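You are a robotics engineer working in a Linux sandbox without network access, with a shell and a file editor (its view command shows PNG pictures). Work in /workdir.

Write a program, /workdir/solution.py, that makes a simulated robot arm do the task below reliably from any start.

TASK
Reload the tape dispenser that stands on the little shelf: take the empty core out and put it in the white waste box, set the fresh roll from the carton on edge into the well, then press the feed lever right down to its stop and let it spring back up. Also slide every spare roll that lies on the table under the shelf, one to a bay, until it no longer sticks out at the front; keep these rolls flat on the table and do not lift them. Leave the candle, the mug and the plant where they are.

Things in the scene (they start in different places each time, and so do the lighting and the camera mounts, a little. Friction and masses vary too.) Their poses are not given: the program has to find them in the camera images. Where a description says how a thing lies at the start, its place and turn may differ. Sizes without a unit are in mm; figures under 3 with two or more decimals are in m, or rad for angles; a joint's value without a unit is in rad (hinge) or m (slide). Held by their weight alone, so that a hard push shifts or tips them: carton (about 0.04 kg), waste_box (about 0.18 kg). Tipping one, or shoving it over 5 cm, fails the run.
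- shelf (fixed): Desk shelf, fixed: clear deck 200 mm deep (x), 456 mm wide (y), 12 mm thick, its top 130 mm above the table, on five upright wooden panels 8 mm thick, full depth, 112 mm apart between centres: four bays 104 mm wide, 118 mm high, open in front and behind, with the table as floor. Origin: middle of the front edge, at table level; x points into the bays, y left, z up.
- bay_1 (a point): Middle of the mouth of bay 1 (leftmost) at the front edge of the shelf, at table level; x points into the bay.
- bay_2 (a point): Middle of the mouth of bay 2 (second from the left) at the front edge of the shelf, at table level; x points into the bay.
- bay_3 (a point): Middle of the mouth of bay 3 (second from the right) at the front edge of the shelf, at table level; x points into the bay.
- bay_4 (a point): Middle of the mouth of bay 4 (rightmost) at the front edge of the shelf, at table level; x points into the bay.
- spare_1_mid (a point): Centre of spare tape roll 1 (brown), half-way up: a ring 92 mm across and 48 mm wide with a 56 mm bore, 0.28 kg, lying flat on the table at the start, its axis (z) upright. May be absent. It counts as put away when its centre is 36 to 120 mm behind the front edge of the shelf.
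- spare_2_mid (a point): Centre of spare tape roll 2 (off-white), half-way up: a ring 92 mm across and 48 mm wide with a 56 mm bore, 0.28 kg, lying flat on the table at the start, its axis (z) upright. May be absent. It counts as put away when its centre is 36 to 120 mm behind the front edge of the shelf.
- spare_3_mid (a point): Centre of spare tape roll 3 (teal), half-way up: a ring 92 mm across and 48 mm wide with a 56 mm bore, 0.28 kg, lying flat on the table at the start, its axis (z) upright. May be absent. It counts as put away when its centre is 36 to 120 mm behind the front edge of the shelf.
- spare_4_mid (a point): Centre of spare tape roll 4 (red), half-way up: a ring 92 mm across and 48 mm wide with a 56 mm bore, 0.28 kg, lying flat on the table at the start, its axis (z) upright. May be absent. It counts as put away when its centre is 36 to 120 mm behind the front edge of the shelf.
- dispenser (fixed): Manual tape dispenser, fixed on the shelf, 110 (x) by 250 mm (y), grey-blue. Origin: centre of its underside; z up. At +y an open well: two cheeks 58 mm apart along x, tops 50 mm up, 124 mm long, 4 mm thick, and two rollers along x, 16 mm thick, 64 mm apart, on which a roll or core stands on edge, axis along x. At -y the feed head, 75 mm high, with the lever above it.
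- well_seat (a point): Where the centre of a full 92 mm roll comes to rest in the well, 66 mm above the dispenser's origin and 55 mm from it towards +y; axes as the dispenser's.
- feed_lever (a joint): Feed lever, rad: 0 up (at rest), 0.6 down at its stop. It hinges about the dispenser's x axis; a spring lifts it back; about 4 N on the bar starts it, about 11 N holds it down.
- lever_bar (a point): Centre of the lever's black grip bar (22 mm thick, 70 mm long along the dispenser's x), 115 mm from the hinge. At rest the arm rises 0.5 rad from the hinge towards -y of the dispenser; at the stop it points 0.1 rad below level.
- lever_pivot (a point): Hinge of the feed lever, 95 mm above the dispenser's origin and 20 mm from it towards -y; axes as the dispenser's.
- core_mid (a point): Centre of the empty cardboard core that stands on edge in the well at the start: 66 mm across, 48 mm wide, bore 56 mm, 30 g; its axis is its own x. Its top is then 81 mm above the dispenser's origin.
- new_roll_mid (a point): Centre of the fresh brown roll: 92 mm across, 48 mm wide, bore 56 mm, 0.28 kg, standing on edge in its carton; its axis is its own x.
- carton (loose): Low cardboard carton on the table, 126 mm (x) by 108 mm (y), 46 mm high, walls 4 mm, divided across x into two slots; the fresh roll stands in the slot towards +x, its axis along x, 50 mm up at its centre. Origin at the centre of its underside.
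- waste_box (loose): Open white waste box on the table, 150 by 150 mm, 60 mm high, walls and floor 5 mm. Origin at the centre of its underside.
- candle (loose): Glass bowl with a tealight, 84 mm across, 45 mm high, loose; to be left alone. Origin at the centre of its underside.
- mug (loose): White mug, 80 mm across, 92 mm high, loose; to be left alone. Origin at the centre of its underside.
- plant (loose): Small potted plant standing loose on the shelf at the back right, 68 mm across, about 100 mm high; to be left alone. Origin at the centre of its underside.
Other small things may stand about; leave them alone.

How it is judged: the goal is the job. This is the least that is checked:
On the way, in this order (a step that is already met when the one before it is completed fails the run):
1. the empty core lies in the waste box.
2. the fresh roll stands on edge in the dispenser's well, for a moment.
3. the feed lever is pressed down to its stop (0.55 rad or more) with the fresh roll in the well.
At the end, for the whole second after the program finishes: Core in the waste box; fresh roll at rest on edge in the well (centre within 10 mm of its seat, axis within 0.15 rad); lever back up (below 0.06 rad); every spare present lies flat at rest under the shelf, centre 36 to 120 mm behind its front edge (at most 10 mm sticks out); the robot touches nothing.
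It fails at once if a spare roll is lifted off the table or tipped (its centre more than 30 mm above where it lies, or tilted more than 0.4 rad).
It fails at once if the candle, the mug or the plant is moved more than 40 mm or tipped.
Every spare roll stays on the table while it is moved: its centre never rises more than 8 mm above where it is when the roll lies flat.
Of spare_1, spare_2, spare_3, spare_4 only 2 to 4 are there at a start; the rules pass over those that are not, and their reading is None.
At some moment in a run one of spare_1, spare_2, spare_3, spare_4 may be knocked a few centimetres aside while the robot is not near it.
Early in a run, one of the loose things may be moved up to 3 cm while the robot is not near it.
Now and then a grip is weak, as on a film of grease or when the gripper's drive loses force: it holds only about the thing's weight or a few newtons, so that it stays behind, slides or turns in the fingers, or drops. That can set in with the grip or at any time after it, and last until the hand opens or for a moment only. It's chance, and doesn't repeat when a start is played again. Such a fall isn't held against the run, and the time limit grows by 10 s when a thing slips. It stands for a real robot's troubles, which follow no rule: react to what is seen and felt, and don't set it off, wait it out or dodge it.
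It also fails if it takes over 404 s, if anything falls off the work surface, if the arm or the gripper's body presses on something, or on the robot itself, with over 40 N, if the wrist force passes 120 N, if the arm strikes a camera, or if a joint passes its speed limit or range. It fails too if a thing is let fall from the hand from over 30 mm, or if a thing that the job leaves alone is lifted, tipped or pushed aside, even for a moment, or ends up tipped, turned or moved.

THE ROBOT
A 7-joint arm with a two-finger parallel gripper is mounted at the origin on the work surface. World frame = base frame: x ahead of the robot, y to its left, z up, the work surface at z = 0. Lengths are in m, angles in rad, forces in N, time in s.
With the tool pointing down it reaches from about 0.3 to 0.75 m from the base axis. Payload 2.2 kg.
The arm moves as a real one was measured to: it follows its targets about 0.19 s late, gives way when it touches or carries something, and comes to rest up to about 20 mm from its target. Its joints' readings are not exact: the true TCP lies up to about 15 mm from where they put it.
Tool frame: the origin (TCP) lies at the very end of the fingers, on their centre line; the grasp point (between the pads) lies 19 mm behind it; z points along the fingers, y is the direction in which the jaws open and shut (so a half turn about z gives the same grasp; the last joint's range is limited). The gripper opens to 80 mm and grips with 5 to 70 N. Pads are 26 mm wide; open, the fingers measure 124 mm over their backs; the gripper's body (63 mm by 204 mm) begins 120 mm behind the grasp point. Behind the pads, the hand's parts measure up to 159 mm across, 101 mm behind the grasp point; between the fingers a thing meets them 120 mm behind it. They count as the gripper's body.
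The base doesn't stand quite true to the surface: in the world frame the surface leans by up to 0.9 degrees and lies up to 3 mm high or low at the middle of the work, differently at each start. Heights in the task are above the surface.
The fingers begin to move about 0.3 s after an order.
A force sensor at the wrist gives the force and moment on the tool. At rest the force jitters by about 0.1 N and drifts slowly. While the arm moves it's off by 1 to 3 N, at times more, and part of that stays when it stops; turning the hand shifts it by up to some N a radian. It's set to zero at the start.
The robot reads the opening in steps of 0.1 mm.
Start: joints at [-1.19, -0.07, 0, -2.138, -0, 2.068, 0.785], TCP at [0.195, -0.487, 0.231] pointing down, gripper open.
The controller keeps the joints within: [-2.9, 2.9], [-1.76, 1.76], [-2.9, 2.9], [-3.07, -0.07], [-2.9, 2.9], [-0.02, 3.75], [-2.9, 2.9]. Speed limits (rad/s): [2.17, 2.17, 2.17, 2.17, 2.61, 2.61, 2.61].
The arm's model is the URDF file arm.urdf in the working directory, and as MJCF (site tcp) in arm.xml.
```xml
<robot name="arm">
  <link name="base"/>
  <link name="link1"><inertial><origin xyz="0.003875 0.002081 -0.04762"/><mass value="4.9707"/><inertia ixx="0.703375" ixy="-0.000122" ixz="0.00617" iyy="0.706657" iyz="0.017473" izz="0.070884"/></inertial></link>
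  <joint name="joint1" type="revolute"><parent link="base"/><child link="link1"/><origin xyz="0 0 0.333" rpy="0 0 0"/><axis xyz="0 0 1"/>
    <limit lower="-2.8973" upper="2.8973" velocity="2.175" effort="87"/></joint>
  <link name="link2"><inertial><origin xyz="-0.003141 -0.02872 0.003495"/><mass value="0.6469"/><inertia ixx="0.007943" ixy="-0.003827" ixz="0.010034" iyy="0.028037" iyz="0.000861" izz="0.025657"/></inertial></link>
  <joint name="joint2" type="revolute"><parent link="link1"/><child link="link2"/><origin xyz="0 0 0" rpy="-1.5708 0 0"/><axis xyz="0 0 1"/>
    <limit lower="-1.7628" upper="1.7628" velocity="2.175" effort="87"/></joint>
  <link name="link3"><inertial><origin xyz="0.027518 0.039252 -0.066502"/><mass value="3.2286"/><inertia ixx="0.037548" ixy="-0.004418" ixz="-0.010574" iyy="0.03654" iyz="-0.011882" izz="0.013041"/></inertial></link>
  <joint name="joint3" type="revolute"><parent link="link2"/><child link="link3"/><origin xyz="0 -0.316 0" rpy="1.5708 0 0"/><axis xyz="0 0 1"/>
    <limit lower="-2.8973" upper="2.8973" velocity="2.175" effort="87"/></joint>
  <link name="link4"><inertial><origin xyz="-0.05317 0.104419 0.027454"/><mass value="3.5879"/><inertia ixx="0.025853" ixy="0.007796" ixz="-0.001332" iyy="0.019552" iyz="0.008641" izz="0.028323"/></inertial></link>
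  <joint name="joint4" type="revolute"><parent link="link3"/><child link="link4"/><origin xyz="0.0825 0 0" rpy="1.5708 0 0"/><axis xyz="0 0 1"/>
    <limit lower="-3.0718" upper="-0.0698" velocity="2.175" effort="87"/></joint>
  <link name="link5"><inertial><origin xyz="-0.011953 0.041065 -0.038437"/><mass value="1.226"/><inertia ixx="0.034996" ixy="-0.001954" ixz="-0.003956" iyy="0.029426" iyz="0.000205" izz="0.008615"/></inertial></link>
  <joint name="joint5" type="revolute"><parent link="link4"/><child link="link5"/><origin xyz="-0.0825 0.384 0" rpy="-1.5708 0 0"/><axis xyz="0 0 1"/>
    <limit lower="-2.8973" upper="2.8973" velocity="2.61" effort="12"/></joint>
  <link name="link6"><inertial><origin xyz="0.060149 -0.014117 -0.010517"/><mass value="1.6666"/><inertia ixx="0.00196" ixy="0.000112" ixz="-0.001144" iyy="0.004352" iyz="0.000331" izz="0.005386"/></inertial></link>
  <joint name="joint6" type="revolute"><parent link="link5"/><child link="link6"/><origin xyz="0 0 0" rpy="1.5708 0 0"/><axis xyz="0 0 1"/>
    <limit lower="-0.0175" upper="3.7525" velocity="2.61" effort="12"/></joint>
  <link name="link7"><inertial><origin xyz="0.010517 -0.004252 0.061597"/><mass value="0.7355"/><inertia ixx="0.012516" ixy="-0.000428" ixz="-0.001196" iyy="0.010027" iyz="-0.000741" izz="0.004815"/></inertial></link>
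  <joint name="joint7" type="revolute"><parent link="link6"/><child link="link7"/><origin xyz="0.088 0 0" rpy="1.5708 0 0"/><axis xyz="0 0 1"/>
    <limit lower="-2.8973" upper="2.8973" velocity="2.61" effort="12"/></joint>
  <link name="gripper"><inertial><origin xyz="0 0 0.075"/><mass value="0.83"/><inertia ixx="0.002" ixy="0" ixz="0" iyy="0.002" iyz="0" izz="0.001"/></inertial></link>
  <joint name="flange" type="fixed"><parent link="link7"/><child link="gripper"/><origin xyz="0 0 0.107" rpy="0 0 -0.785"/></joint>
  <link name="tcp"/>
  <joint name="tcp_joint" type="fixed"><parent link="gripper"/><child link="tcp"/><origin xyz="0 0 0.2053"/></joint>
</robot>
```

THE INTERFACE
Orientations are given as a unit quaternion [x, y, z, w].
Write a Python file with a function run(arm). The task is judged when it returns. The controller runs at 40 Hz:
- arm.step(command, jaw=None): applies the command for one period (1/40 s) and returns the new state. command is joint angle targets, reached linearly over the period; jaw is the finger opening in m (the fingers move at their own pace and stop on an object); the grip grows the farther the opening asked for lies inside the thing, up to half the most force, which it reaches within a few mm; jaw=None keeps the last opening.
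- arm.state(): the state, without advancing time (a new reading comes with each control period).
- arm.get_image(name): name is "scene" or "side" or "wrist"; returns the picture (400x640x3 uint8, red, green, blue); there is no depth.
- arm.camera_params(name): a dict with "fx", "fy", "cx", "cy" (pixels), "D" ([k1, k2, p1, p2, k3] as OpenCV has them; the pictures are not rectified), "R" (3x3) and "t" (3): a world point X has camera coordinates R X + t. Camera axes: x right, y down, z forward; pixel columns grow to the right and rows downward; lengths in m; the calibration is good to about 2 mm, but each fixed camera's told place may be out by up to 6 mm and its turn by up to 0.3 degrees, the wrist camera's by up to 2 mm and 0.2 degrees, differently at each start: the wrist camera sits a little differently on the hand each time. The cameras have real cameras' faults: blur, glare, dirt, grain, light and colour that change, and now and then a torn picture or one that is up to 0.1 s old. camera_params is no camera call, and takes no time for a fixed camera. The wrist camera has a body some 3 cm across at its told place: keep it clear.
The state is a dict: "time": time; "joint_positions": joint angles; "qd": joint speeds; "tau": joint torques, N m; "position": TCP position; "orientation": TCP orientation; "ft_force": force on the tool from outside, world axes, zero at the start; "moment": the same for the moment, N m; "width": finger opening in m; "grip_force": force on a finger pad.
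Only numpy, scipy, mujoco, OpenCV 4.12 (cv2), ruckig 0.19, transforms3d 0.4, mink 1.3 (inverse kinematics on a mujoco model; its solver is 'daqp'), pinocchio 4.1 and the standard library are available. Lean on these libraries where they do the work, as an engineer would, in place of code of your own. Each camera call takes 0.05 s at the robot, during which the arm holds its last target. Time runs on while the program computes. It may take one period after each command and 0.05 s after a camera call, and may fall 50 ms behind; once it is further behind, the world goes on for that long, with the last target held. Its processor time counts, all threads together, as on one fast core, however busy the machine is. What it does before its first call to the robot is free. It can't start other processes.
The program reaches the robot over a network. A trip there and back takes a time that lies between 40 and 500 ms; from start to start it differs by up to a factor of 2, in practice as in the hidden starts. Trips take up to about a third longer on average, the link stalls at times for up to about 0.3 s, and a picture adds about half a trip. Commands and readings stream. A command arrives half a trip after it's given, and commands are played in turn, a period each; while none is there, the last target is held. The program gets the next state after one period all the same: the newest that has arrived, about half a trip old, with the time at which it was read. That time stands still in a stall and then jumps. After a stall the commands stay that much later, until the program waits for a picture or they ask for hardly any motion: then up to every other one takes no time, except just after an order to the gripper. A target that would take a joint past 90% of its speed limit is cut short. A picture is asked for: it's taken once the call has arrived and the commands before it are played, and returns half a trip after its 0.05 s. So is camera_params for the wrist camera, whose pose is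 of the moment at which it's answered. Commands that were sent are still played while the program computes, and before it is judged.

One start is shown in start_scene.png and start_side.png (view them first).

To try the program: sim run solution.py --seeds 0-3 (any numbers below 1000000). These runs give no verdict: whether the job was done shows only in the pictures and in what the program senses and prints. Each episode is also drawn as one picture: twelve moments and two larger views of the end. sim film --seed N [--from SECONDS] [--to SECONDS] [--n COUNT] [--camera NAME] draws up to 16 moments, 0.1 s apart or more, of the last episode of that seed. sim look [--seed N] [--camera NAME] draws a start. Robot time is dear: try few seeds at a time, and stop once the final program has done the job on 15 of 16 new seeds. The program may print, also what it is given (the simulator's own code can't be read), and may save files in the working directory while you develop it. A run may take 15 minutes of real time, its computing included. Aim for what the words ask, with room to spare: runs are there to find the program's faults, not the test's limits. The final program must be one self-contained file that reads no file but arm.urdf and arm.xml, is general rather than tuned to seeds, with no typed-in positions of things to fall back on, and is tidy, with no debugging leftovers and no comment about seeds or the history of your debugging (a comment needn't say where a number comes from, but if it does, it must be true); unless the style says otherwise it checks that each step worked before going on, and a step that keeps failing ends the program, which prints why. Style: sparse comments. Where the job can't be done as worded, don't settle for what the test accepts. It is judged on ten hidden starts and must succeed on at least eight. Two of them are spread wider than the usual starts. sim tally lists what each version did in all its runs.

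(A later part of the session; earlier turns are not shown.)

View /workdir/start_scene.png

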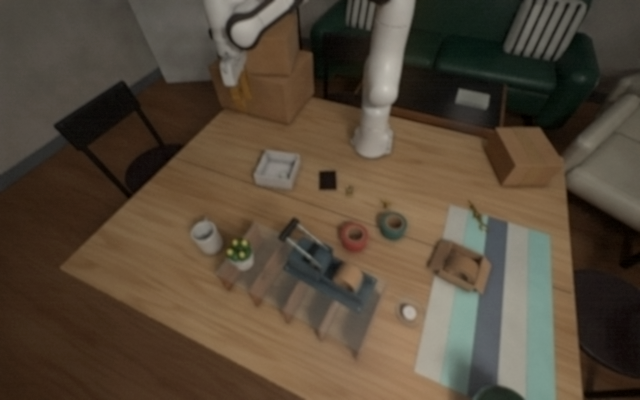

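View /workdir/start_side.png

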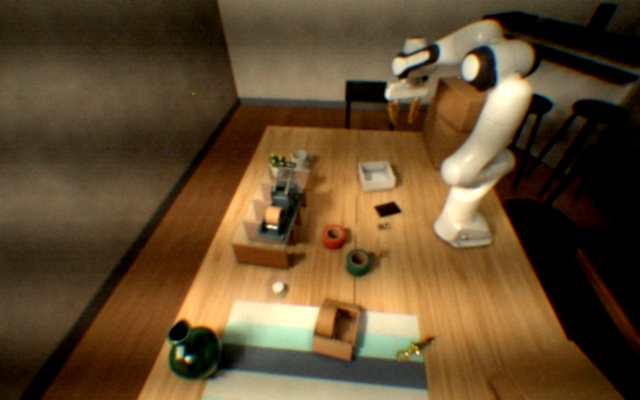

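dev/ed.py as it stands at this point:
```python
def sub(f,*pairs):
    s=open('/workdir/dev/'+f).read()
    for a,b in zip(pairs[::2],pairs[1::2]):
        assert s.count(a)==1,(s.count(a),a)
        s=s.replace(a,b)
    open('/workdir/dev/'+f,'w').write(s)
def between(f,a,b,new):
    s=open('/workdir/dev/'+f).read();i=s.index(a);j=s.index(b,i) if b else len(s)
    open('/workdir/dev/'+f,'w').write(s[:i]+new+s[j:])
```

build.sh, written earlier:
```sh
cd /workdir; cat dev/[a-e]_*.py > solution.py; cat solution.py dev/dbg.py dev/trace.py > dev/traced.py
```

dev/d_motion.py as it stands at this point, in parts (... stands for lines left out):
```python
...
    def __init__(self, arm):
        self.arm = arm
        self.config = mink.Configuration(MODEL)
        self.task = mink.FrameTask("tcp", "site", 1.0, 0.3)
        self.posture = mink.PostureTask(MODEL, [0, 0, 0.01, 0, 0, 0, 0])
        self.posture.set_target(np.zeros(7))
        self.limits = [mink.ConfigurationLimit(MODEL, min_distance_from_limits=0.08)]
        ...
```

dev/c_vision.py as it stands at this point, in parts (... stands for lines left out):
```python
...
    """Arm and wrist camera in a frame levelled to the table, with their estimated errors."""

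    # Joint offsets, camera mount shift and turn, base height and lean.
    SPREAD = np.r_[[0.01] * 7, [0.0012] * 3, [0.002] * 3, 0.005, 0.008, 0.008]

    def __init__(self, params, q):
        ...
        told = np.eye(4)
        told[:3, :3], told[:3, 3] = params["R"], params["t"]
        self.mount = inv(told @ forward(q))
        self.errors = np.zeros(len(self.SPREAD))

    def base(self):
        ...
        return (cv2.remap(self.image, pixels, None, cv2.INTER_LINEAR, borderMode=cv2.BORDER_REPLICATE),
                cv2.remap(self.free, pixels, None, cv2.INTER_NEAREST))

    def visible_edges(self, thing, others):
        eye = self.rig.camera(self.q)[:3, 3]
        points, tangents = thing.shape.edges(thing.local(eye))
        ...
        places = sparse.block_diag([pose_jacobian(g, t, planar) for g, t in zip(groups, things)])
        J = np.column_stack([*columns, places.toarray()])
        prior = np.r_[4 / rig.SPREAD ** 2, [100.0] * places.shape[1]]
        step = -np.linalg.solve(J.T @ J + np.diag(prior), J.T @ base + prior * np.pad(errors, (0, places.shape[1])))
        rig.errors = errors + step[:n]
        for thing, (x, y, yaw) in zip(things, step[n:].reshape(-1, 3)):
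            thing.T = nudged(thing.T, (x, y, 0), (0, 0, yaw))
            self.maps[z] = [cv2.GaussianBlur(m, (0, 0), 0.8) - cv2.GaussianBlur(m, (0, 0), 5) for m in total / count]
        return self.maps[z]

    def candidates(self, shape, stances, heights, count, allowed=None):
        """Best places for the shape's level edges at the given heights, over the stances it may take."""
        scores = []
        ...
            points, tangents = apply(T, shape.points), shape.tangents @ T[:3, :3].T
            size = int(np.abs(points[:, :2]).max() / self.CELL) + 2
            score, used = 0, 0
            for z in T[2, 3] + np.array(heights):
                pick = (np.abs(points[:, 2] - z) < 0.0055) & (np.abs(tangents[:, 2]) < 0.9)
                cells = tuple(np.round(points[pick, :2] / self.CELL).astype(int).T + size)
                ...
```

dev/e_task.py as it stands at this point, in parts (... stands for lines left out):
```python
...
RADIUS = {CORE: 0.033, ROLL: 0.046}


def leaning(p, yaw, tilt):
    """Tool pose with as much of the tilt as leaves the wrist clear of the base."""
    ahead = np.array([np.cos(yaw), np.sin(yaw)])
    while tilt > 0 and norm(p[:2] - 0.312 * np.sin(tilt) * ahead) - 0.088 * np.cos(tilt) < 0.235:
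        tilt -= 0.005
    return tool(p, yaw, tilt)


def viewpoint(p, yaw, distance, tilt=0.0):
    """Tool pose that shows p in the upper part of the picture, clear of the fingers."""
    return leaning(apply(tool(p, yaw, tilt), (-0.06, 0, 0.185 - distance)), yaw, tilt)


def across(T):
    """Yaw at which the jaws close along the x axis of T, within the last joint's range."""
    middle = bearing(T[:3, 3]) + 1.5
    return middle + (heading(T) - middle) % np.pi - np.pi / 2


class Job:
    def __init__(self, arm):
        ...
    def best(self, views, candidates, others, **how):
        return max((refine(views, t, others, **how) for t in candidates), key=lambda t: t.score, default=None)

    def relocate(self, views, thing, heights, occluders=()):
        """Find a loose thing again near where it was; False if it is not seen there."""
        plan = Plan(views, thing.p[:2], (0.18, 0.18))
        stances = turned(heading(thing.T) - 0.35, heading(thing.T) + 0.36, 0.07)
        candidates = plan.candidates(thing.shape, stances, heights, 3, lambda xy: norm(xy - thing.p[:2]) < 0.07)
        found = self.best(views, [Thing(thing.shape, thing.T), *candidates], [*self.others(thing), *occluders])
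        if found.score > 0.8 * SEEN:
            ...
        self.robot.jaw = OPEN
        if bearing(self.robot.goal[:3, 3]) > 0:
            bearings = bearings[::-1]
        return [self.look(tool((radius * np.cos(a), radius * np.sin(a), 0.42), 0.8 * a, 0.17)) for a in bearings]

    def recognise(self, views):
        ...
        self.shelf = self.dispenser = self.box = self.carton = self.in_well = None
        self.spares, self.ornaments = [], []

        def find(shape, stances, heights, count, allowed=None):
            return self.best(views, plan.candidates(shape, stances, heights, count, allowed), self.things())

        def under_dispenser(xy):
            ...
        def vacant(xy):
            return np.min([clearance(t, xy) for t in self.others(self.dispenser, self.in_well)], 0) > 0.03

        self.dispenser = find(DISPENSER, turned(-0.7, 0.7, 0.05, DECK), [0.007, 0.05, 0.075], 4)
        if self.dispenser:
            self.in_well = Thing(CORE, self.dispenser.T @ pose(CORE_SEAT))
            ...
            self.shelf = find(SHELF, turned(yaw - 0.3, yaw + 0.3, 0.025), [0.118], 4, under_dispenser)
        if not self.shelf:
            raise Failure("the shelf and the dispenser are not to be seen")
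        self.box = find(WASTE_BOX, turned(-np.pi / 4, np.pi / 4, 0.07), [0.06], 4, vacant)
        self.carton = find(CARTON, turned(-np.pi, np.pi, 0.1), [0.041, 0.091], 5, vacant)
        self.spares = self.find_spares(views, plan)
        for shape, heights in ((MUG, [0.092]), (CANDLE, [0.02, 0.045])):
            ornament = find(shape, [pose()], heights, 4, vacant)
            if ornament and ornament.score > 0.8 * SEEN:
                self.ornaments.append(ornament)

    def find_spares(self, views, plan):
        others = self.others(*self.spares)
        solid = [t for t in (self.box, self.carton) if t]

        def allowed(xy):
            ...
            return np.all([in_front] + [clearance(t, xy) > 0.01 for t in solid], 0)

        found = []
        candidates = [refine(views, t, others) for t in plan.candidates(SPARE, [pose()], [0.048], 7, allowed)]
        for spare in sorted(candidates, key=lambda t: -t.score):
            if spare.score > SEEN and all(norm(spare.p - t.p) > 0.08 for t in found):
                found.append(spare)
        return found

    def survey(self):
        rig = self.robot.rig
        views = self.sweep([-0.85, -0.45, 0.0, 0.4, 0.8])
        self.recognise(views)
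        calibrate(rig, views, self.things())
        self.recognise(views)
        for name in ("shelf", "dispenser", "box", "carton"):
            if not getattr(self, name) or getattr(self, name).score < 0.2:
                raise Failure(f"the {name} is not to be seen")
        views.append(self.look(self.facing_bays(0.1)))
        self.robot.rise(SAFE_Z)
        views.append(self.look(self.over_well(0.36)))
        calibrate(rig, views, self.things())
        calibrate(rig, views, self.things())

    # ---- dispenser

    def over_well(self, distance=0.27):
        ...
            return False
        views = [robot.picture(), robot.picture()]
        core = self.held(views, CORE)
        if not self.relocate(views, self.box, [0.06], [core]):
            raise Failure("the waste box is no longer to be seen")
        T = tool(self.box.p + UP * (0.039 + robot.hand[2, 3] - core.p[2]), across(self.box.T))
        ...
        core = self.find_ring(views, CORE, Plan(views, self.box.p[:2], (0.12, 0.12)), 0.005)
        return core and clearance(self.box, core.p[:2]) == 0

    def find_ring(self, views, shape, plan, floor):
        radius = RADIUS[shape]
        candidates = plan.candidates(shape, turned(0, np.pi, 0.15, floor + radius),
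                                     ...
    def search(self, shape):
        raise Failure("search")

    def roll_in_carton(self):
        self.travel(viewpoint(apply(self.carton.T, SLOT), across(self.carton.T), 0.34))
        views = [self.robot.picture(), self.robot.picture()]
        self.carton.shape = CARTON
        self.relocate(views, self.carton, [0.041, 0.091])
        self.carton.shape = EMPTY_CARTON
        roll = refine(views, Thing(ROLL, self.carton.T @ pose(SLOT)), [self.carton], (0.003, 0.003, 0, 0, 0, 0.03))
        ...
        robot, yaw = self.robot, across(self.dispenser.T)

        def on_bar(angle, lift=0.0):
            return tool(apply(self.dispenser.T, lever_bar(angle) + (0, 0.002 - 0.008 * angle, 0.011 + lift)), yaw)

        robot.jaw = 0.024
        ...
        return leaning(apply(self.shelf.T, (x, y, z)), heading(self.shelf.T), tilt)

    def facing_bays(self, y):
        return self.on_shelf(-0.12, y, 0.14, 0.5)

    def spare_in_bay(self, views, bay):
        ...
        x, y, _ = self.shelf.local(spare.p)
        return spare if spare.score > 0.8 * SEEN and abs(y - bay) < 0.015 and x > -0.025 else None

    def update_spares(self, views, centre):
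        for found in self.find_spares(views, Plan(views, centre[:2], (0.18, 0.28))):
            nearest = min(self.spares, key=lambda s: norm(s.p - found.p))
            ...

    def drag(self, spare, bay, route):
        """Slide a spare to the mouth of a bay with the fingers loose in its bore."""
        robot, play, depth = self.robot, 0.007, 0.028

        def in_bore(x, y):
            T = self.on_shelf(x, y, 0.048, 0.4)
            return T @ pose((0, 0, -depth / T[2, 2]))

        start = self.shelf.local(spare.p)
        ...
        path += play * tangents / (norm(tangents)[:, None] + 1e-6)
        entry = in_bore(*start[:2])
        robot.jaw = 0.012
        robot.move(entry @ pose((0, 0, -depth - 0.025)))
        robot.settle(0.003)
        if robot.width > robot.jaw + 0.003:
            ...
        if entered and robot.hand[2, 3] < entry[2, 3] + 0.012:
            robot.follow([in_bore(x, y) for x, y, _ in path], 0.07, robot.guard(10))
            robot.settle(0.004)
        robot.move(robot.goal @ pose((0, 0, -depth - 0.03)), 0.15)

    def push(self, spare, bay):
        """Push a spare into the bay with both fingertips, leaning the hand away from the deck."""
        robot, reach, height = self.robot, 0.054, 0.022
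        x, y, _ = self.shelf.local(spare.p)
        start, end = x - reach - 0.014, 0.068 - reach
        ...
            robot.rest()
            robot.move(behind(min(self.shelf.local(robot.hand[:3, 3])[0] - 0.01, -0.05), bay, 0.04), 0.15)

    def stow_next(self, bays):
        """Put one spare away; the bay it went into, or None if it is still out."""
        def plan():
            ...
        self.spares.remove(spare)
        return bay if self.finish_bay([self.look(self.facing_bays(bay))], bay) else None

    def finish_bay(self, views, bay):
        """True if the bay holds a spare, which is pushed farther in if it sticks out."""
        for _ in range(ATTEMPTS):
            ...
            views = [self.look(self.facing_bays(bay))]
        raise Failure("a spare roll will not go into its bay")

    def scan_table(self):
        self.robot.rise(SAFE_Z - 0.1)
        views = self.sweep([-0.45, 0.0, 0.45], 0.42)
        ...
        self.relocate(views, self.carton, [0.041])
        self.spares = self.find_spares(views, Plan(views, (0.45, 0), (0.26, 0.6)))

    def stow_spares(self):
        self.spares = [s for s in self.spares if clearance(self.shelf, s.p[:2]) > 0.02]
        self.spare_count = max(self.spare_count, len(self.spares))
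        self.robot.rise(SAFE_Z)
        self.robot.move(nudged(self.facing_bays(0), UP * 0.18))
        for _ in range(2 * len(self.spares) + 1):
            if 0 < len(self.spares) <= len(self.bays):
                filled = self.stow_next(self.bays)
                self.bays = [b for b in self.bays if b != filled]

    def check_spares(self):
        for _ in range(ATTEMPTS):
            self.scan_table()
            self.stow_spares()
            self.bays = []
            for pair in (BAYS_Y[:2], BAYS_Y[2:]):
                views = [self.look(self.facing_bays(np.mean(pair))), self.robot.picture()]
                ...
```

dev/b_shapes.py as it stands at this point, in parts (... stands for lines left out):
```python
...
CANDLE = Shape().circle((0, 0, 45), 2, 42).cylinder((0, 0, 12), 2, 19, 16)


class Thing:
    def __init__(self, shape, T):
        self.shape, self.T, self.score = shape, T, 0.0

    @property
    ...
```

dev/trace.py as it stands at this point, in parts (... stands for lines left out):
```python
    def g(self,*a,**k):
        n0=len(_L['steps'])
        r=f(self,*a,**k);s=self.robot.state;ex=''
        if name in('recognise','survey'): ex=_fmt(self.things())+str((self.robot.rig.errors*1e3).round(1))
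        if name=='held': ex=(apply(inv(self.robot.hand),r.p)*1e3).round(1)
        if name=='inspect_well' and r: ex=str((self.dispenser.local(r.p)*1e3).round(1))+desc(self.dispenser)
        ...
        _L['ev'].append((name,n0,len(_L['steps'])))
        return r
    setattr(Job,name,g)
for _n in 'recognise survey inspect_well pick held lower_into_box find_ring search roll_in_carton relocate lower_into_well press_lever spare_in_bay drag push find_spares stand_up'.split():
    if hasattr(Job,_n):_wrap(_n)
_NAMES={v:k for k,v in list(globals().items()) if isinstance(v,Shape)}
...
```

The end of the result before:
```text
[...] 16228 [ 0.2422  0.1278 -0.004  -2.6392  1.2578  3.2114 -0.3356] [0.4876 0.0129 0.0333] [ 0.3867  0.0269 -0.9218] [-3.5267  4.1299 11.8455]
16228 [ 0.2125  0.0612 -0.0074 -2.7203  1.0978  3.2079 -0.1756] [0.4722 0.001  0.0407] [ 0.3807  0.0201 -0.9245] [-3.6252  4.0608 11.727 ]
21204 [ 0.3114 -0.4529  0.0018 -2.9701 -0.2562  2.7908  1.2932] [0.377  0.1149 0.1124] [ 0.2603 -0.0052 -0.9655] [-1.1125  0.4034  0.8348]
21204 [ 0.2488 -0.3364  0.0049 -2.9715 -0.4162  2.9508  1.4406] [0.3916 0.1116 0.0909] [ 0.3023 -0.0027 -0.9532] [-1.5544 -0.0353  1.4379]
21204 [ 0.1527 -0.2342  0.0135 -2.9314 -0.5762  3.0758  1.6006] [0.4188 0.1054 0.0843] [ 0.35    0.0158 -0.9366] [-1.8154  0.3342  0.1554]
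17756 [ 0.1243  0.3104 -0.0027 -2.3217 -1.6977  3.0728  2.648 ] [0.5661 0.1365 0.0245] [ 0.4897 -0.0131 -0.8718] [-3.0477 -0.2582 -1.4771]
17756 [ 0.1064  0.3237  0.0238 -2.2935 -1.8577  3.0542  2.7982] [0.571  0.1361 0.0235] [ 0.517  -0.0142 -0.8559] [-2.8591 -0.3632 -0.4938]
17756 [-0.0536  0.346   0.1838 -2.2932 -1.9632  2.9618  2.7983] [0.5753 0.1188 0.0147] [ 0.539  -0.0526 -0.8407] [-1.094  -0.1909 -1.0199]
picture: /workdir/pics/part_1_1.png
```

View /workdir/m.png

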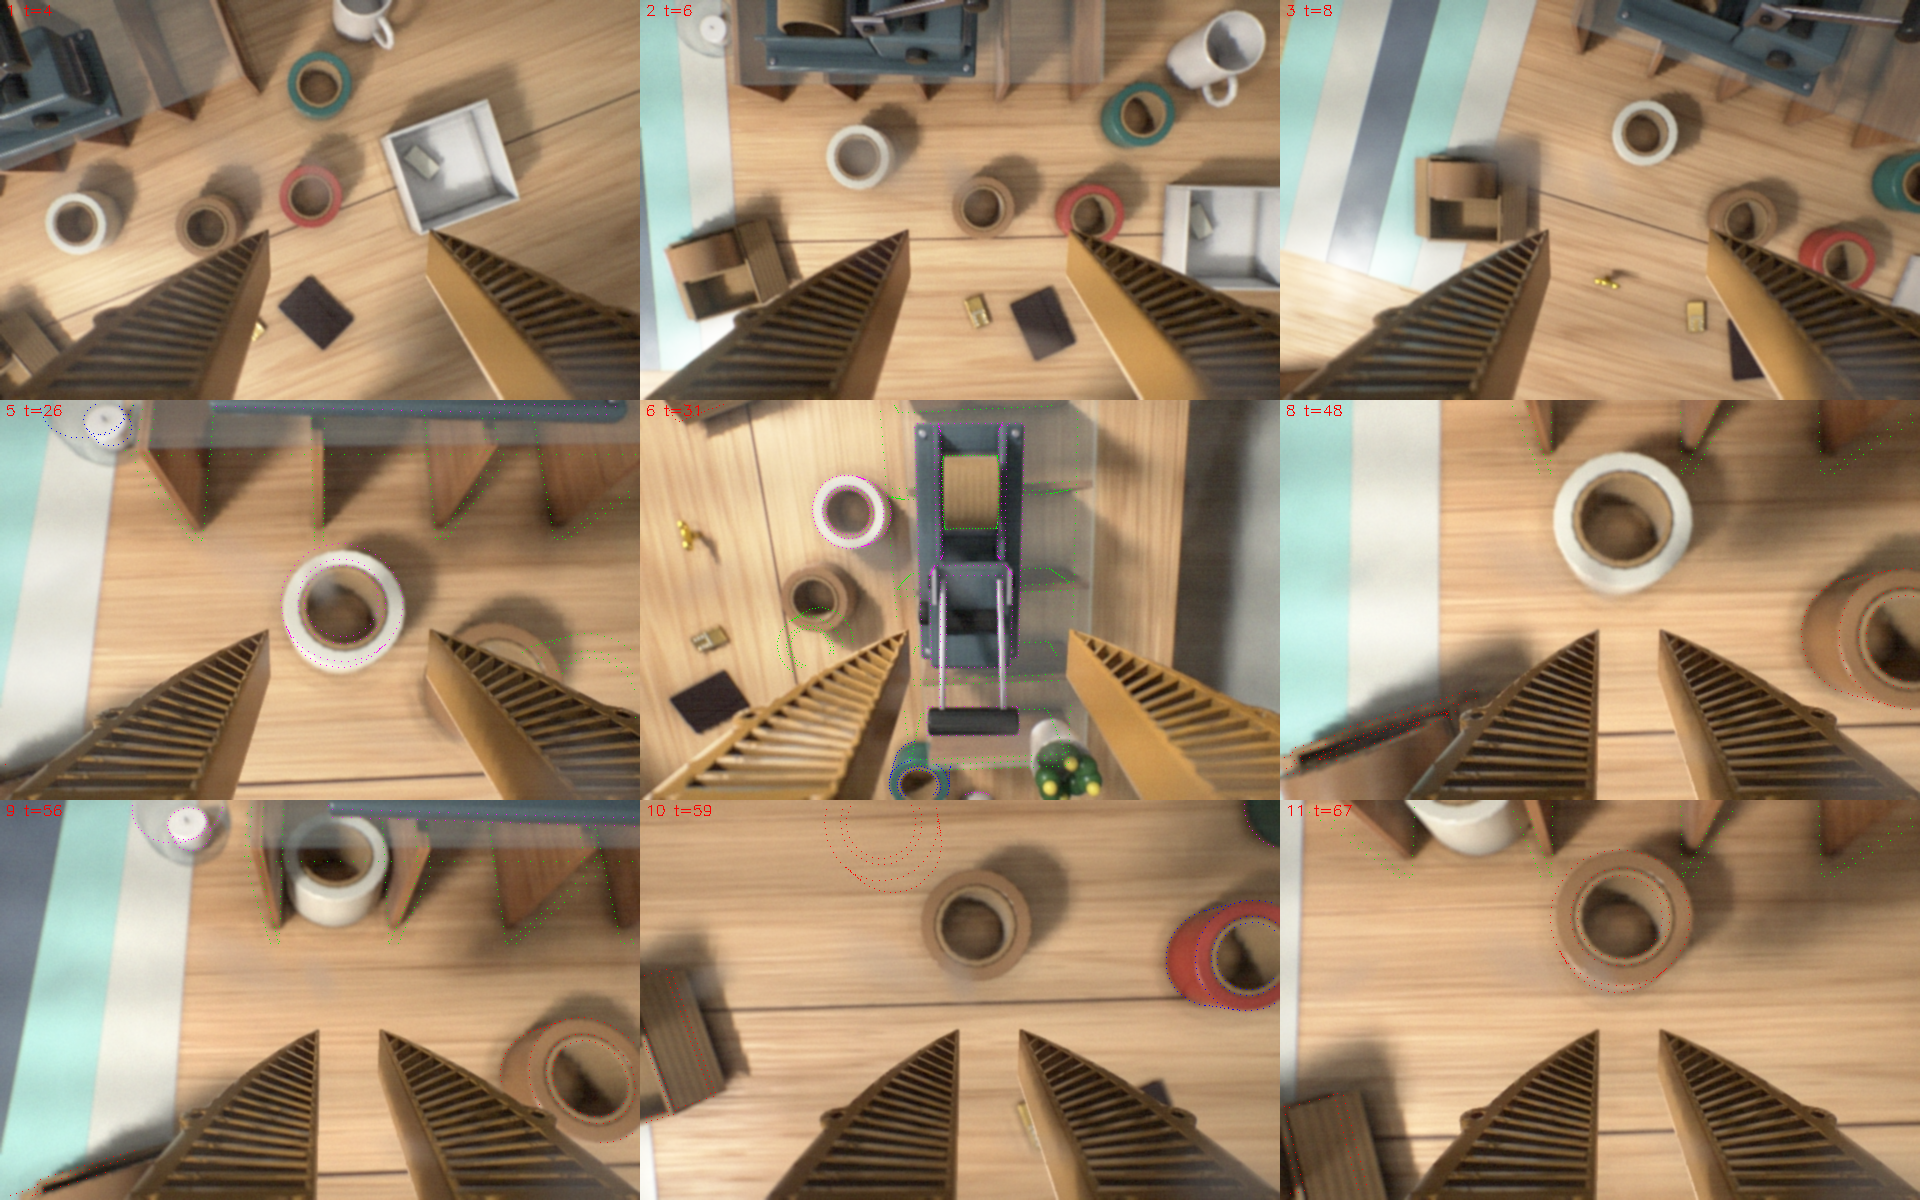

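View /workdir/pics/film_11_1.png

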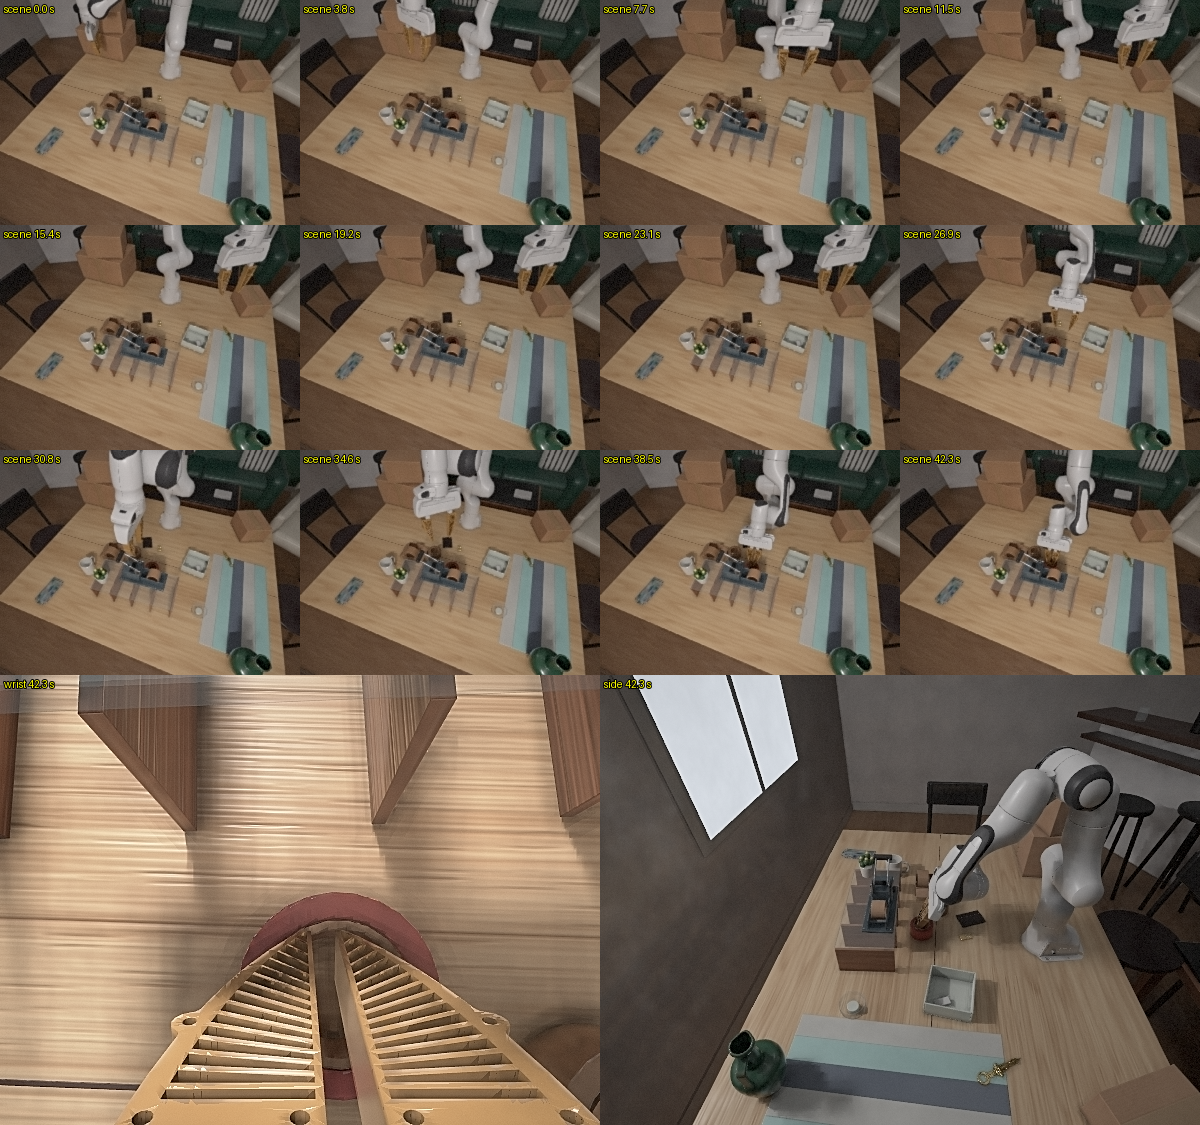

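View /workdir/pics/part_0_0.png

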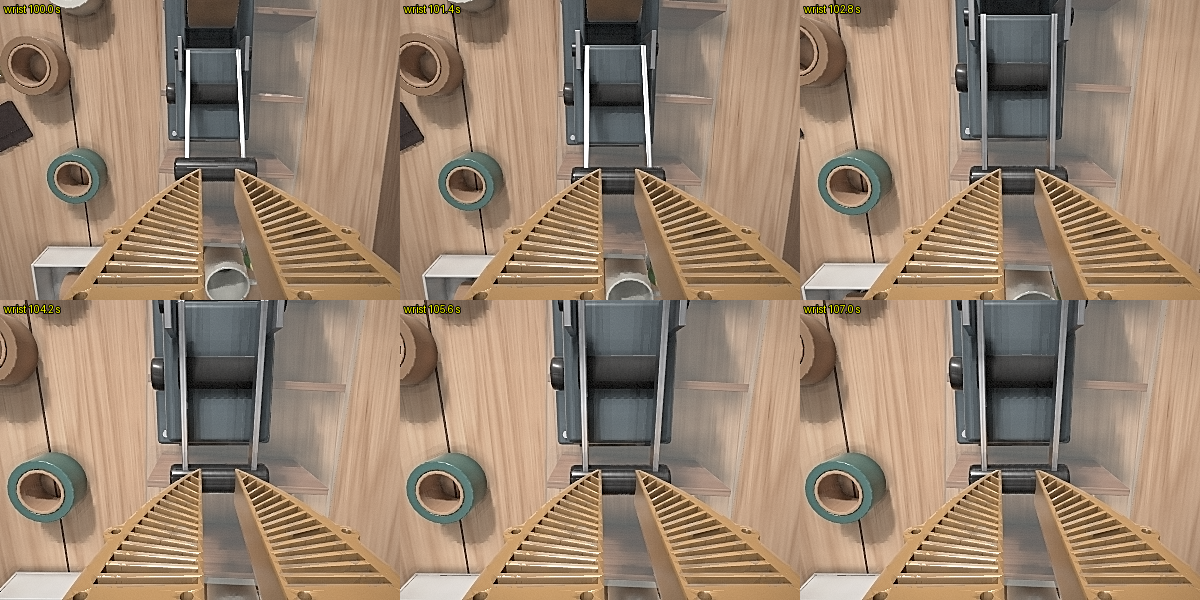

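```bash
cd /workdir/dev; python - <<'E'
from ed import *
sub('d_motion.py','"site", 1.0, 0.3','"site", 5.0, 0.3','[0, 0, 0.01, 0, 0, 0, 0]','[0, 0, 0.07, 0, 0.07, 0, 0]')
sub('c_vision.py','''    SPREAD = np.r_[[0.01] * 7''','''    TYPICAL = np.r_[0, 0.004, 0, -0.0055, 0.0075, -0.003, 0.0185, [0] * 9]
    SPREAD = np.r_[[0.007] * 7''','np.zeros(len(self.SPREAD))','self.TYPICAL',
'''        step = -np.linalg.solve(J.T @ J + np.diag(prior), J.T @ base + prior * np.pad(errors, (0, places.shape[1])))
''','''        drift = np.pad(errors - rig.TYPICAL, (0, places.shape[1]))
        step = -np.linalg.solve(J.T @ J + np.diag(prior), J.T @ base + prior * drift)
''','''    def visible_edges''','''    def covers(self, thing):
        return self.sample(self.project(apply(thing.T, thing.shape.points))[None])[1].mean() > 0.6

    def visible_edges''')
f='e_task.py'
between(f,'def leaning','def across','''def leaning(p, yaw, tilt):
    """Tool pose tilted towards yaw, as far as leaves the wrist clear of the base.

    The fingers stay in the arm's plane, since the wrist is near a singularity there.
    """
    tilt = np.arctan(np.tan(tilt) / max(np.cos(bearing(p) - yaw), 0.8))
    while tilt > 0 and norm(p[:2]) - 0.312 * np.sin(tilt) - 0.088 * np.cos(tilt) < 0.235:
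        tilt -= 0.005
    T = tool(p, bearing(p), tilt)
    ahead = T[:2, :2].T @ (np.cos(yaw), np.sin(yaw))
    return T @ pose(yaw=bearing(ahead))


def viewpoint(p, yaw, distance):
    """Tool pose that shows p in the upper part of the picture, clear of the fingers."""
    return tool(p, yaw) @ pose((-0.06, 0, 0.185 - distance))


''')
sub(f,'self.look(tool((radius * np.cos(a), radius * np.sin(a), 0.42), 0.8 * a, 0.17))','self.look(leaning((radius * np.cos(a), radius * np.sin(a), 0.42), 0.8 * a, 0.2))',
'''        self.box = find(WASTE''','''        depths = [Thing(SHELF, self.shelf.T @ pose((x, 0, 0))) for x in np.arange(-0.06, 0.061, 0.004)]
        self.shelf = refine(views, max(depths, key=lambda t: support(views, t, [self.dispenser])), [self.dispenser])
        self.box = find(WASTE''')
between(f,'    def survey','    # ---- dispenser','''    def survey(self):
        views = self.sweep([-0.85, -0.45, 0.0, 0.4, 0.8])
        for _ in range(2):
            self.recognise(views)
            calibrate(self.robot.rig, views, self.things())
        for name in ("shelf", "dispenser", "box", "carton"):
            if not getattr(self, name) or getattr(self, name).score < 0.2:
                raise Failure(f"the {name} is not to be seen")
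        views.append(self.look(self.over_well(0.36)))
        self.robot.move(nudged(self.facing_bays(0), UP * 0.2))
        views.append(self.look(self.facing_bays(0)))
        calibrate(self.robot.rig, views, self.things())

''')
between(f,'    def update_spares','    def stage','''    def update_loose(self, views):
        """Bring the loose things that these pictures cover up to date."""
        def covered(thing):
            return any(view.covers(thing) for view in views)

        for thing in filter(covered, [self.box, self.carton, *self.ornaments]):
            if support(views, thing, self.things()) < max(0.85 * thing.score, SEEN):
                self.relocate(views, thing)
        found = self.find_spares(views, Plan(views, (0.47, 0), (0.28, 0.6)))
        found = [s for s in found if covered(s) and clearance(self.shelf, s.p[:2]) > 0.02]
        self.spares = found + [s for s in self.spares if not covered(s) and all(norm(s.p - t.p) > 0.08 for t in found)]
        return found

''')
sub(f,'def relocate(self, views, thing, heights, occluders','def relocate(self, views, thing, occluders',
'''        stances = turned(heading(thing.T) - 0.35, heading(thing.T) + 0.36, 0.07)
        candidates = plan.candidates(thing.shape, stances, heights, 3,''','''        yaw = heading(thing.T)
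        stances = [pose()] if thing in self.ornaments else turned(yaw - 0.35, yaw + 0.36, 0.07)
        candidates = plan.candidates(thing.shape, stances, 3,''',
'def find(shape, stances, heights, count','def find(shape, stances, count','plan.candidates(shape, stances, heights, count','plan.candidates(shape, stances, count',
'[0.007, 0.05, 0.075], ','','[0.118], ','','0.07), [0.06], 4','0.07), 4','0.1), [0.041, 0.091], 5','0.1), 5',
'for shape, heights in ((MUG, [0.092]), (CANDLE, [0.02, 0.045])):','for shape in (MUG, CANDLE):','[pose()], heights, 4','[pose()], 4','[pose()], [0.048], 7','[pose()], 7',
'self.box, [0.06], [core]','self.box, [core]','self.carton, [0.041, 0.091])','self.carton)',
'0.002 - 0.008 * angle','0.004 - 0.007 * angle',
'''            T = self.on_shelf(x, y, 0.048, 0.4)
''','''            T = self.on_shelf(x, y, 0.043, 0.33)
''','self.robot, 0.007, 0.028','self.robot, 0.007, 0.022','-depth - 0.025','-depth - 0.03','robot.goal @ pose((0, 0, -depth - 0.03))','robot.goal @ pose((0, 0, -depth - 0.035))','0.054, 0.022','0.054, 0.024',
'self.on_shelf(-0.12, y, 0.14, 0.5)','self.on_shelf(-0.09, y, 0.13, 0.55)')
sub('c_vision.py','def candidates(self, shape, stances, heights, count, allowed=None):','def candidates(self, shape, stances, count, allowed=None, heights=None):','np.array(heights):','np.array(heights or OUTLINE_HEIGHTS[shape]):')
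sub('b_shapes.py','''

class Thing''','''OUTLINE_HEIGHTS = {SHELF: [0.118], DISPENSER: [0.007, 0.05, 0.075], WASTE_BOX: [0.06], CARTON: [0.041, 0.091],
                   EMPTY_CARTON: [0.041], SPARE: [0.048], ROLL: [0.019, 0.03, 0.041], CORE: [0.017, 0.028],
                   MUG: [0.092], CANDLE: [0.02, 0.045]}


class Thing''')
between(f,'    def stow_next','    def finish_bay','''    def next_move(self):
        obstacles = [self.box, self.carton, *self.ornaments]
        return Router(self.shelf, self.spares, obstacles, self.stage()).first_move(self.bays)

    def stow_next(self):
        x, y, _ = self.shelf.local(self.next_move()[0].p)
        self.robot.jaw = OPEN
        seen = self.update_loose([self.look(self.on_shelf(np.clip(x - 0.09, -0.22, -0.17), y, 0.3, 0.15))])
        if not 0 < len(self.spares) <= len(self.bays):
            return
        spare, bay, route = self.next_move()
        if spare not in seen:
            return
        self.drag(spare, bay, route)
        self.robot.jaw = 0.03
        views = [self.look(self.on_shelf(-0.12, bay, 0.11, 0.36))]
        refine(views, self.shelf, self.others(spare), (0.002, 0.002, 0, 0, 0, 0.002))
        spare.T = self.shelf.T @ pose((self.stage(), bay, 0))
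        spare = min(self.update_loose(views), key=lambda s: norm(s.p - spare.p), default=None)
        if spare and (np.abs(self.shelf.local(spare.p)[:2] - (self.stage(), bay)) < (0.03, 0.016)).all():
            self.push(spare, bay)
            if self.finish_bay([self.look(self.facing_bays(bay))], bay):
                self.spares.remove(spare)
                self.bays.remove(bay)

''')
between(f,'    def scan_table','            self.bays = []','''    def stow_spares(self):
        self.robot.rise(0.24)
        self.spares = []
        self.update_loose(self.sweep([-0.5, 0.0, 0.5], 0.42))
        self.spare_count = max(self.spare_count, len(self.spares))
        for _ in range(2 * len(self.spares) + 2):
            if 0 < len(self.spares) <= len(self.bays):
                self.stow_next()

    def check_spares(self):
        for _ in range(ATTEMPTS):
            self.stow_spares()
''')
between(f,'    def find_ring','    def roll_in_carton','''    def find_ring(self, views, shape, plan, floor, allowed=None):
        candidates = plan.candidates(shape, turned(0, np.pi, 0.15, floor + RADIUS[shape]), 8, allowed)
        candidates += plan.candidates(shape, [pose(UP * (floor + 0.024), pitch=np.pi / 2)], 5, allowed, [0.024])
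        ring = self.best(views, candidates, self.things(), spread=FREE, reaches=(6, 4, 3, 2, 1.5))
        return ring if ring and ring.score > SEEN else None

    def search(self, shape):
        raise Failure("search")

''')
sub('trace.py',"if name in('recognise','survey')","if name in('survey',)","'recognise survey","'survey")
E
sh build.sh; cd ..; python dev/traced.py; time sim run dev/traced.py --seeds 0,1,3,6
```

```text
seed 0: ran (192.22 s, 19.16 s of it while the program computed)
  peaks (forces smoothed over 0.04 s; joint_speed as a share of its limit): {'wrist_N': 18.62, 'joint_speed': 0.62}
  printed:
    11 p4 find_spares [(405 -185 0 y0.000 s0.77) (431 -3 0 y0.000 s0.64) (436 134 0 y0.000 s0.60)] 
    11 p4 find_spares [(405 -185 0 y0.000 s0.76) (431 -4 0 y0.000 s0.68) (437 134 0 y0.000 s0.66)] 
    33 p6 survey - [(576 -37 0 y-0.077 s0.49) (645 23 130 y-0.022 s0.54) (385 -422 0 y-0.036 s0.55) (494 291 0 y-0.492 s0.51) (646 79 178 y-0.006 s0.00) (406 -184 0 y0.002 s0.76) (431 -3 0 y0.002 s0.68) (436 135 0 y0.000 s0.66) (673 -376 0 y-0.000 s0.67) (787 -334 0 y-0.000 s0.43)][-0.   6.9  3.5 -5.5  7.6 -2.2 18.8  0.3 -0.3 -2.4 -1.2  2.2  0.1  0.6 -6.3  7.6]
    42 p9 find_spares [(406 -185 0 y0.000 s0.74) (432 -3 0 y0.000 s0.64) (437 136 0 y0.000 s0.63)] 
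    46 p10 find_spares [(406 -185 0 y-0.000 s0.70) (432 -3 0 y0.000 s0.68) (436 136 0 y0.000 s0.67)] 
    54 p10 drag -  dF [2.1 3.1 3.7] w 12.0 g 0
    56 p11 find_spares [(513 -202 0 y-0.001 s0.59)] 
    63 p11 push - [ -50.1 -169.8    0. ](576 -37 0 y-0.077 s0.46) dF [2.6 1.4 2.1] w 30.0 g 0
    64 p12 spare_in_bay (628 -207 0 y-0.077 s0.49) [  64.7 -165.8    0. ]
    67 p13 relocate True (492 290 0 y-0.500 s0.48)
    67 p13 find_spares [(437 135 0 y0.000 s0.76) (361 7 0 y0.000 s0.55)] 
    78 p13 drag -  dF [2.7 2.5 2.5] w 12.0 g 0
    80 p14 find_spares [(436 136 0 y0.000 s0.58) (522 -89 0 y-0.001 s0.48)] 
    86 p14 push - [-50.6 -56.    0. ](576 -37 0 y-0.078 s0.51) dF [2.  1.3 2.7] w 30.0 g 0
    88 p15 spare_in_bay (637 -98 0 y-0.078 s0.31) [ 65.1 -56.    0. ]
    91 p16 find_spares [(437 135 0 y0.000 s0.76)] 
    100 p16 drag -  dF [2.3 3.5 3.2] w 12.0 g 0
    102 p17 find_spares [(530 23 0 y0.000 s0.63)] 
    108 p17 push - [-51.   56.6   0. ](576 -37 0 y-0.080 s0.50) dF [2.7 1.2 2.1] w 30.0 g 0
    110 p18 spare_in_bay (645 11 0 y-0.080 s0.37) [64.4 53.8  0. ]
    115 p19 inspect_well (646 77 179 y-0.021 s0.75) [ 0.1 55.  48. ](645 22 131 y-0.017 s0.65)
    122 p19 pick True  dF [1.7 2.9 1.9] w 45.9 g 35
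    128 p21 held (382 -482 223 y-0.036 s0.72) [-0.4 -0.5  9.7]
    128 p21 relocate True (384 -421 0 y-0.036 s0.66)
    132 p21 lower_into_box True  dF [2.7 3.9 2.9] w 45.9 g 35
    137 p22 find_ring (383 -420 39 y-0.031 s0.74) 
    142 p24 relocate True (492 289 0 y-0.486 s0.51)
    142 p24 roll_in_carton (520 278 50 y-0.503 s0.82) 
    150 p24 pick True  dF [2.5 1.5 4. ] w 46.3 g 35
    153 p26 held (645 78 272 y-0.031 s0.73) [ 0.3 -0.9  4.1]
    158 p26 lower_into_well -  dF [2.4 2.6 2.4] w 46.3 g 35
    162 p27 inspect_well (645 77 197 y-0.017 s0.80) [-0.5 54.6 66. ](645 23 131 y-0.017 s0.61)
    172 p28 press_lever -  dF [ 1.7  2.9 18.5] w 24.0 g 0
    183 p33 relocate True (385 -422 0 y-0.034 s0.54)
    183 p33 find_spares [] 
    187 p35 spare_in_bay - 
    187 p35 spare_in_bay (645 11 0 y-0.080 s0.44) [64.6 53.5  0. ]
    190 p37 spare_in_bay (637 -98 0 y-0.080 s0.31) [ 65.2 -55.8   0. ]
    190 p37 spare_in_bay (628 -207 0 y-0.080 s0.51) [  65.5 -165.4    0. ]
    Done.
    log 19975
seed 1: ran (121.98 s, 16.54 s of it while the program computed)
  peaks (forces smoothed over 0.04 s; joint_speed as a share of its limit): {'wrist_N': 18.58, 'joint_speed': 0.59}
  printed:
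    10 p4 find_spares [(484 16 0 y0.000 s0.72) (399 -142 0 y-0.000 s0.58)] 
    10 p4 find_spares [(484 15 0 y0.000 s0.76) (398 -144 0 y0.000 s0.57)] 
    32 p6 survey - [(555 -31 0 y0.074 s0.60) (612 11 130 y0.053 s0.59) (346 277 0 y-0.116 s0.75) (442 -285 0 y0.065 s0.61) (609 66 178 y0.051 s0.00) (484 15 0 y0.003 s0.76) (399 -143 0 y-0.000 s0.57) (618 -378 0 y-0.001 s0.74) (653 355 0 y0.001 s0.48)][ 0.  10.   4.2 -2.2  7.4 -2.9 20.  -0.4  2.2 -2.5  0.7  2.7 -0.3 -4.5  0.6 -7.7]
    40 p9 relocate True (653 355 0 y0.000 s0.41)
    40 p9 find_spares [(484 15 0 y0.000 s0.77) (399 -143 0 y0.000 s0.56)] 
    42 p10 find_spares [(484 15 0 y-0.000 s0.71)] 
    48 p10 drag -  dF [3.6 2.1 3.5] w 12.0 g 0
    50 p11 find_spares [(501 19 0 y-0.001 s0.67) (397 -144 0 y-0.000 s0.44)] 
    56 p11 push - [-49.9  53.8   0. ](555 -31 0 y0.074 s0.57) dF [2.5 1.7 1.5] w 30.0 g 0
    58 p12 spare_in_bay (605 32 0 y0.074 s0.37) [54.6 59.4  0. ]
    63 p13 inspect_well (609 66 180 y0.052 s0.78) [ 0.5 55.1 48. ](611 11 132 y0.055 s0.68)
    70 p13 pick True  dF [2.4 1.5 1.8] w 45.9 g 35
    73 p15 held (334 215 227 y-0.117 s0.75) [-0.6 -0.2  9.7]
    73 p15 relocate True (347 277 0 y-0.118 s0.74)
    77 p15 lower_into_box True  dF [2.7 3.1 2. ] w 45.9 g 35
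    81 p16 find_ring (348 276 35 y3.027 s0.62) 
    86 p18 relocate True (443 -286 0 y0.068 s0.62)
    86 p18 roll_in_carton (473 -284 50 y0.082 s0.85) 
    94 p18 pick True  dF [1.7 2.9 3.6] w 46.3 g 35
    98 p20 held (609 66 273 y0.045 s0.66) [-1.2 -1.1  3.2]
    103 p20 lower_into_well -  dF [2.9 4.  2.4] w 46.3 g 35
    106 p21 inspect_well (609 66 198 y0.058 s0.72) [ 0.4 54.7 66. ](612 11 132 y0.055 s0.65)
    118 p22 press_lever -  dF [ 1.9  1.9 18.7] w 24.0 g 0
    Stopped: the lever has not sprung back up.
    log 16228
seed 3: ran (62.14 s, 18.92 s of it while the program computed)
  peaks (forces smoothed over 0.04 s; joint_speed as a share of its limit): {'wrist_N': 2.45, 'joint_speed': 0.63}
  printed:
    10 p4 find_spares [(446 -184 0 y-0.000 s0.76) (433 -6 0 y0.000 s0.72) (421 119 0 y0.000 s0.67) (427 -294 0 y-0.000 s0.62)] 
    10 p4 find_spares [(446 -183 0 y0.000 s0.84) (434 -5 0 y0.000 s0.78) (421 120 0 y0.000 s0.70) (428 -295 0 y0.000 s0.69)] 
    31 p6 survey - [(554 -37 0 y0.013 s0.54) (612 3 130 y-0.070 s0.61) (387 319 0 y-0.101 s0.70) (377 -470 0 y0.121 s0.55) (616 57 178 y-0.064 s0.00) (446 -184 0 y0.001 s0.84) (434 -6 0 y-0.001 s0.78) (421 119 0 y0.003 s0.70) (427 -296 0 y0.001 s0.69) (653 -357 0 y0.000 s0.71) (656 385 0 y0.002 s0.52)][-0.   3.4  1.9 -7.8  7.3 -2.1 19.1  0.5  1.3 -0.3  0.2  0.3 -0.2 12.3 -5.  18.6]
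    39 p9 relocate True (653 -357 0 y0.000 s0.57)
    39 p9 relocate True (655 385 0 y0.002 s0.43)
    39 p9 find_spares [(434 -6 0 y0.000 s0.76) (422 119 0 y0.000 s0.70) (447 -173 0 y0.000 s0.63) (410 -264 0 y0.000 s0.36)] 
    43 p10 find_spares [(447 -173 0 y0.000 s0.72) (434 -7 0 y0.000 s0.69) (422 118 0 y-0.000 s0.67)] 
    51 p10 drag -  dF [2.1 1.6 2.2] w 12.0 g 0
    52 p11 find_spares [(503 131 0 y-0.001 s0.61) (434 -7 0 y0.001 s0.60)] 
    58 p11 push - [-49.  168.6   0. ](554 -37 0 y0.013 s0.52) dF [3.2 1.7 1.9] w 30.0 g 0
    60 p12 spare_in_bay (616 130 0 y0.013 s0.31) [ 64.2 166.6   0. ]
    Stopped: the arm cannot reach [0.421 0.081 0.19 ].
    log 21204
seed 6: ran (202.75 s, 21.29 s of it while the program computed)
  peaks (forces smoothed over 0.04 s; joint_speed as a share of its limit): {'wrist_N': 20.09, 'joint_speed': 0.63}
  printed:
    10 p4 find_spares [(531 172 0 y0.000 s0.73) (583 -239 0 y0.000 s0.71) (437 -167 0 y0.000 s0.66) (452 -7 0 y0.000 s0.62)] 
    10 p4 find_spares [(531 172 0 y0.000 s0.80) (584 -239 0 y0.000 s0.73) (438 -167 0 y0.000 s0.70) (453 -7 0 y0.000 s0.66)] 
    32 p6 survey - [(617 74 0 y-0.024 s0.43) (684 123 130 y-0.060 s0.47) (402 -375 0 y-0.034 s0.64) (364 394 0 y0.265 s0.51) (687 178 178 y-0.055 s0.00) (532 171 0 y0.002 s0.80) (584 -241 0 y0.002 s0.73) (438 -168 0 y0.003 s0.70) (453 -9 0 y0.003 s0.66) (669 -339 0 y0.002 s0.65) (729 385 0 y0.001 s0.36)][ 0.   7.3 -0.6 -3.9  7.1 -1.5 19.7 -0.4  0.8 -1.4  0.2  2.  -0.1  0.4 -3.6  4.7]
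    40 p9 relocate True (669 -340 0 y0.000 s0.53)
    40 p9 find_spares [(532 171 0 y0.000 s0.78) (584 -240 0 y0.000 s0.74) (439 -169 0 y0.000 s0.66) (470 60 0 y0.000 s0.61)] 
    44 p10 find_spares [(532 171 0 y0.000 s0.81) (439 -170 0 y-0.000 s0.64) (470 59 0 y-0.000 s0.61)] 
    53 p10 drag -  dF [2.1 2.7 3.8] w 12.0 g 0
    54 p11 find_spares [(572 240 0 y0.000 s0.72)] 
    60 p11 push - [-48.8 164.7   0. ](617 74 0 y-0.025 s0.40) dF [2.2 2.  1.8] w 30.0 g 0
    62 p12 spare_in_bay (686 238 0 y-0.025 s0.50) [ 64.8 165.4   0. ]
    64 p13 find_spares [(584 -241 0 y0.000 s0.67) (439 -169 0 y0.000 s0.65) (470 59 0 y-0.000 s0.63)] 
    72 p13 drag -  dF [1.6 2.  2.4] w 12.0 g 0
    73 p14 find_spares [(568 131 0 y-0.000 s0.52)] 
    79 p14 push - [-50.2  55.6   0. ](617 74 0 y-0.025 s0.37) dF [1.8 1.7 2. ] w 30.0 g 0
    81 p15 spare_in_bay (685 127 0 y-0.025 s0.33) [66.2 55.   0. ]
    84 p16 relocate True (402 -373 0 y-0.040 s0.59)
    84 p16 find_spares [(584 -240 0 y0.000 s0.69) (439 -168 0 y-0.000 s0.65)] 
    94 p16 drag -  dF [2.3 2.2 3.1] w 12.0 g 0
    95 p17 find_spares [(565 19 0 y-0.001 s0.56)] 
    102 p17 push - [-51.1 -56.    0. ](617 74 0 y-0.025 s0.37) dF [2.6 1.5 2.3] w 30.0 g 0
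    104 p18 spare_in_bay (681 17 0 y-0.025 s0.43) [ 64.8 -55.3   0. ]
    106 p19 find_spares [(583 -240 0 y0.000 s0.69)] 
    115 p19 drag -  dF [2.6 2.6 2.4] w 12.0 g 0
    117 p20 find_spares [(563 -93 0 y-0.001 s0.62)] 
    123 p20 push - [ -50.7 -168.6    0. ](617 74 0 y-0.023 s0.38) dF [2.9 1.3 1.7] w 30.0 g 0
    124 p21 spare_in_bay (678 -95 0 y-0.023 s0.44) [  64.2 -167.7    0. ]
    130 p22 inspect_well (688 178 179 y-0.071 s0.73) [ 0.9 55.4 48. ](684 123 131 y-0.059 s0.59)
    136 p22 pick True  dF [1.4 2.1 1.8] w 45.9 g 35
    142 p24 held (400 -434 221 y-0.038 s0.81) [-1.1  0.3 10.9]
    142 p24 relocate True (402 -371 0 y-0.036 s0.64)
    146 p24 lower_into_box True  dF [3.3 2.4 5.5] w 45.9 g 35
    150 p25 find_ring (401 -370 37 y-0.019 s0.77) 
    155 p27 relocate True (364 394 0 y0.272 s0.54)
    155 p27 roll_in_carton (393 402 50 y0.271 s0.74) 
    163 p27 pick False  dF [1.6 2.1 3. ] w 30.0 g 0
    167 p29 relocate True (365 394 0 y0.275 s0.53)
    167 p29 roll_in_carton (394 403 50 y0.270 s0.73) 
    175 p29 pick True  dF [1.9 1.4 4.4] w 46.3 g 35
    178 p31 held (687 177 274 y-0.077 s0.68) [-1.  -0.3  1.5]
    183 p31 lower_into_well -  dF [3.1 1.6 2.1] w 46.3 g 35
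    187 p32 inspect_well (686 178 197 y-0.064 s0.75) [-0.4 55.2 66. ](684 122 131 y-0.057 s0.59)
    199 p33 press_lever -  dF [ 2.5  2.6 19.9] w 24.0 g 0
    Stopped: the lever has not sprung back up.
    log 17756
seed 0 drawn, picture: /workdir/pics/film_15_0.png
seed 1 drawn, picture: /workdir/pics/film_15_1.png
seed 3 drawn, picture: /workdir/pics/film_15_3.png
seed 6 drawn, picture: /workdir/pics/film_15_6.png
4 run

real	4m0.768s
user	0m0.022s
sys	0m0.007s
```

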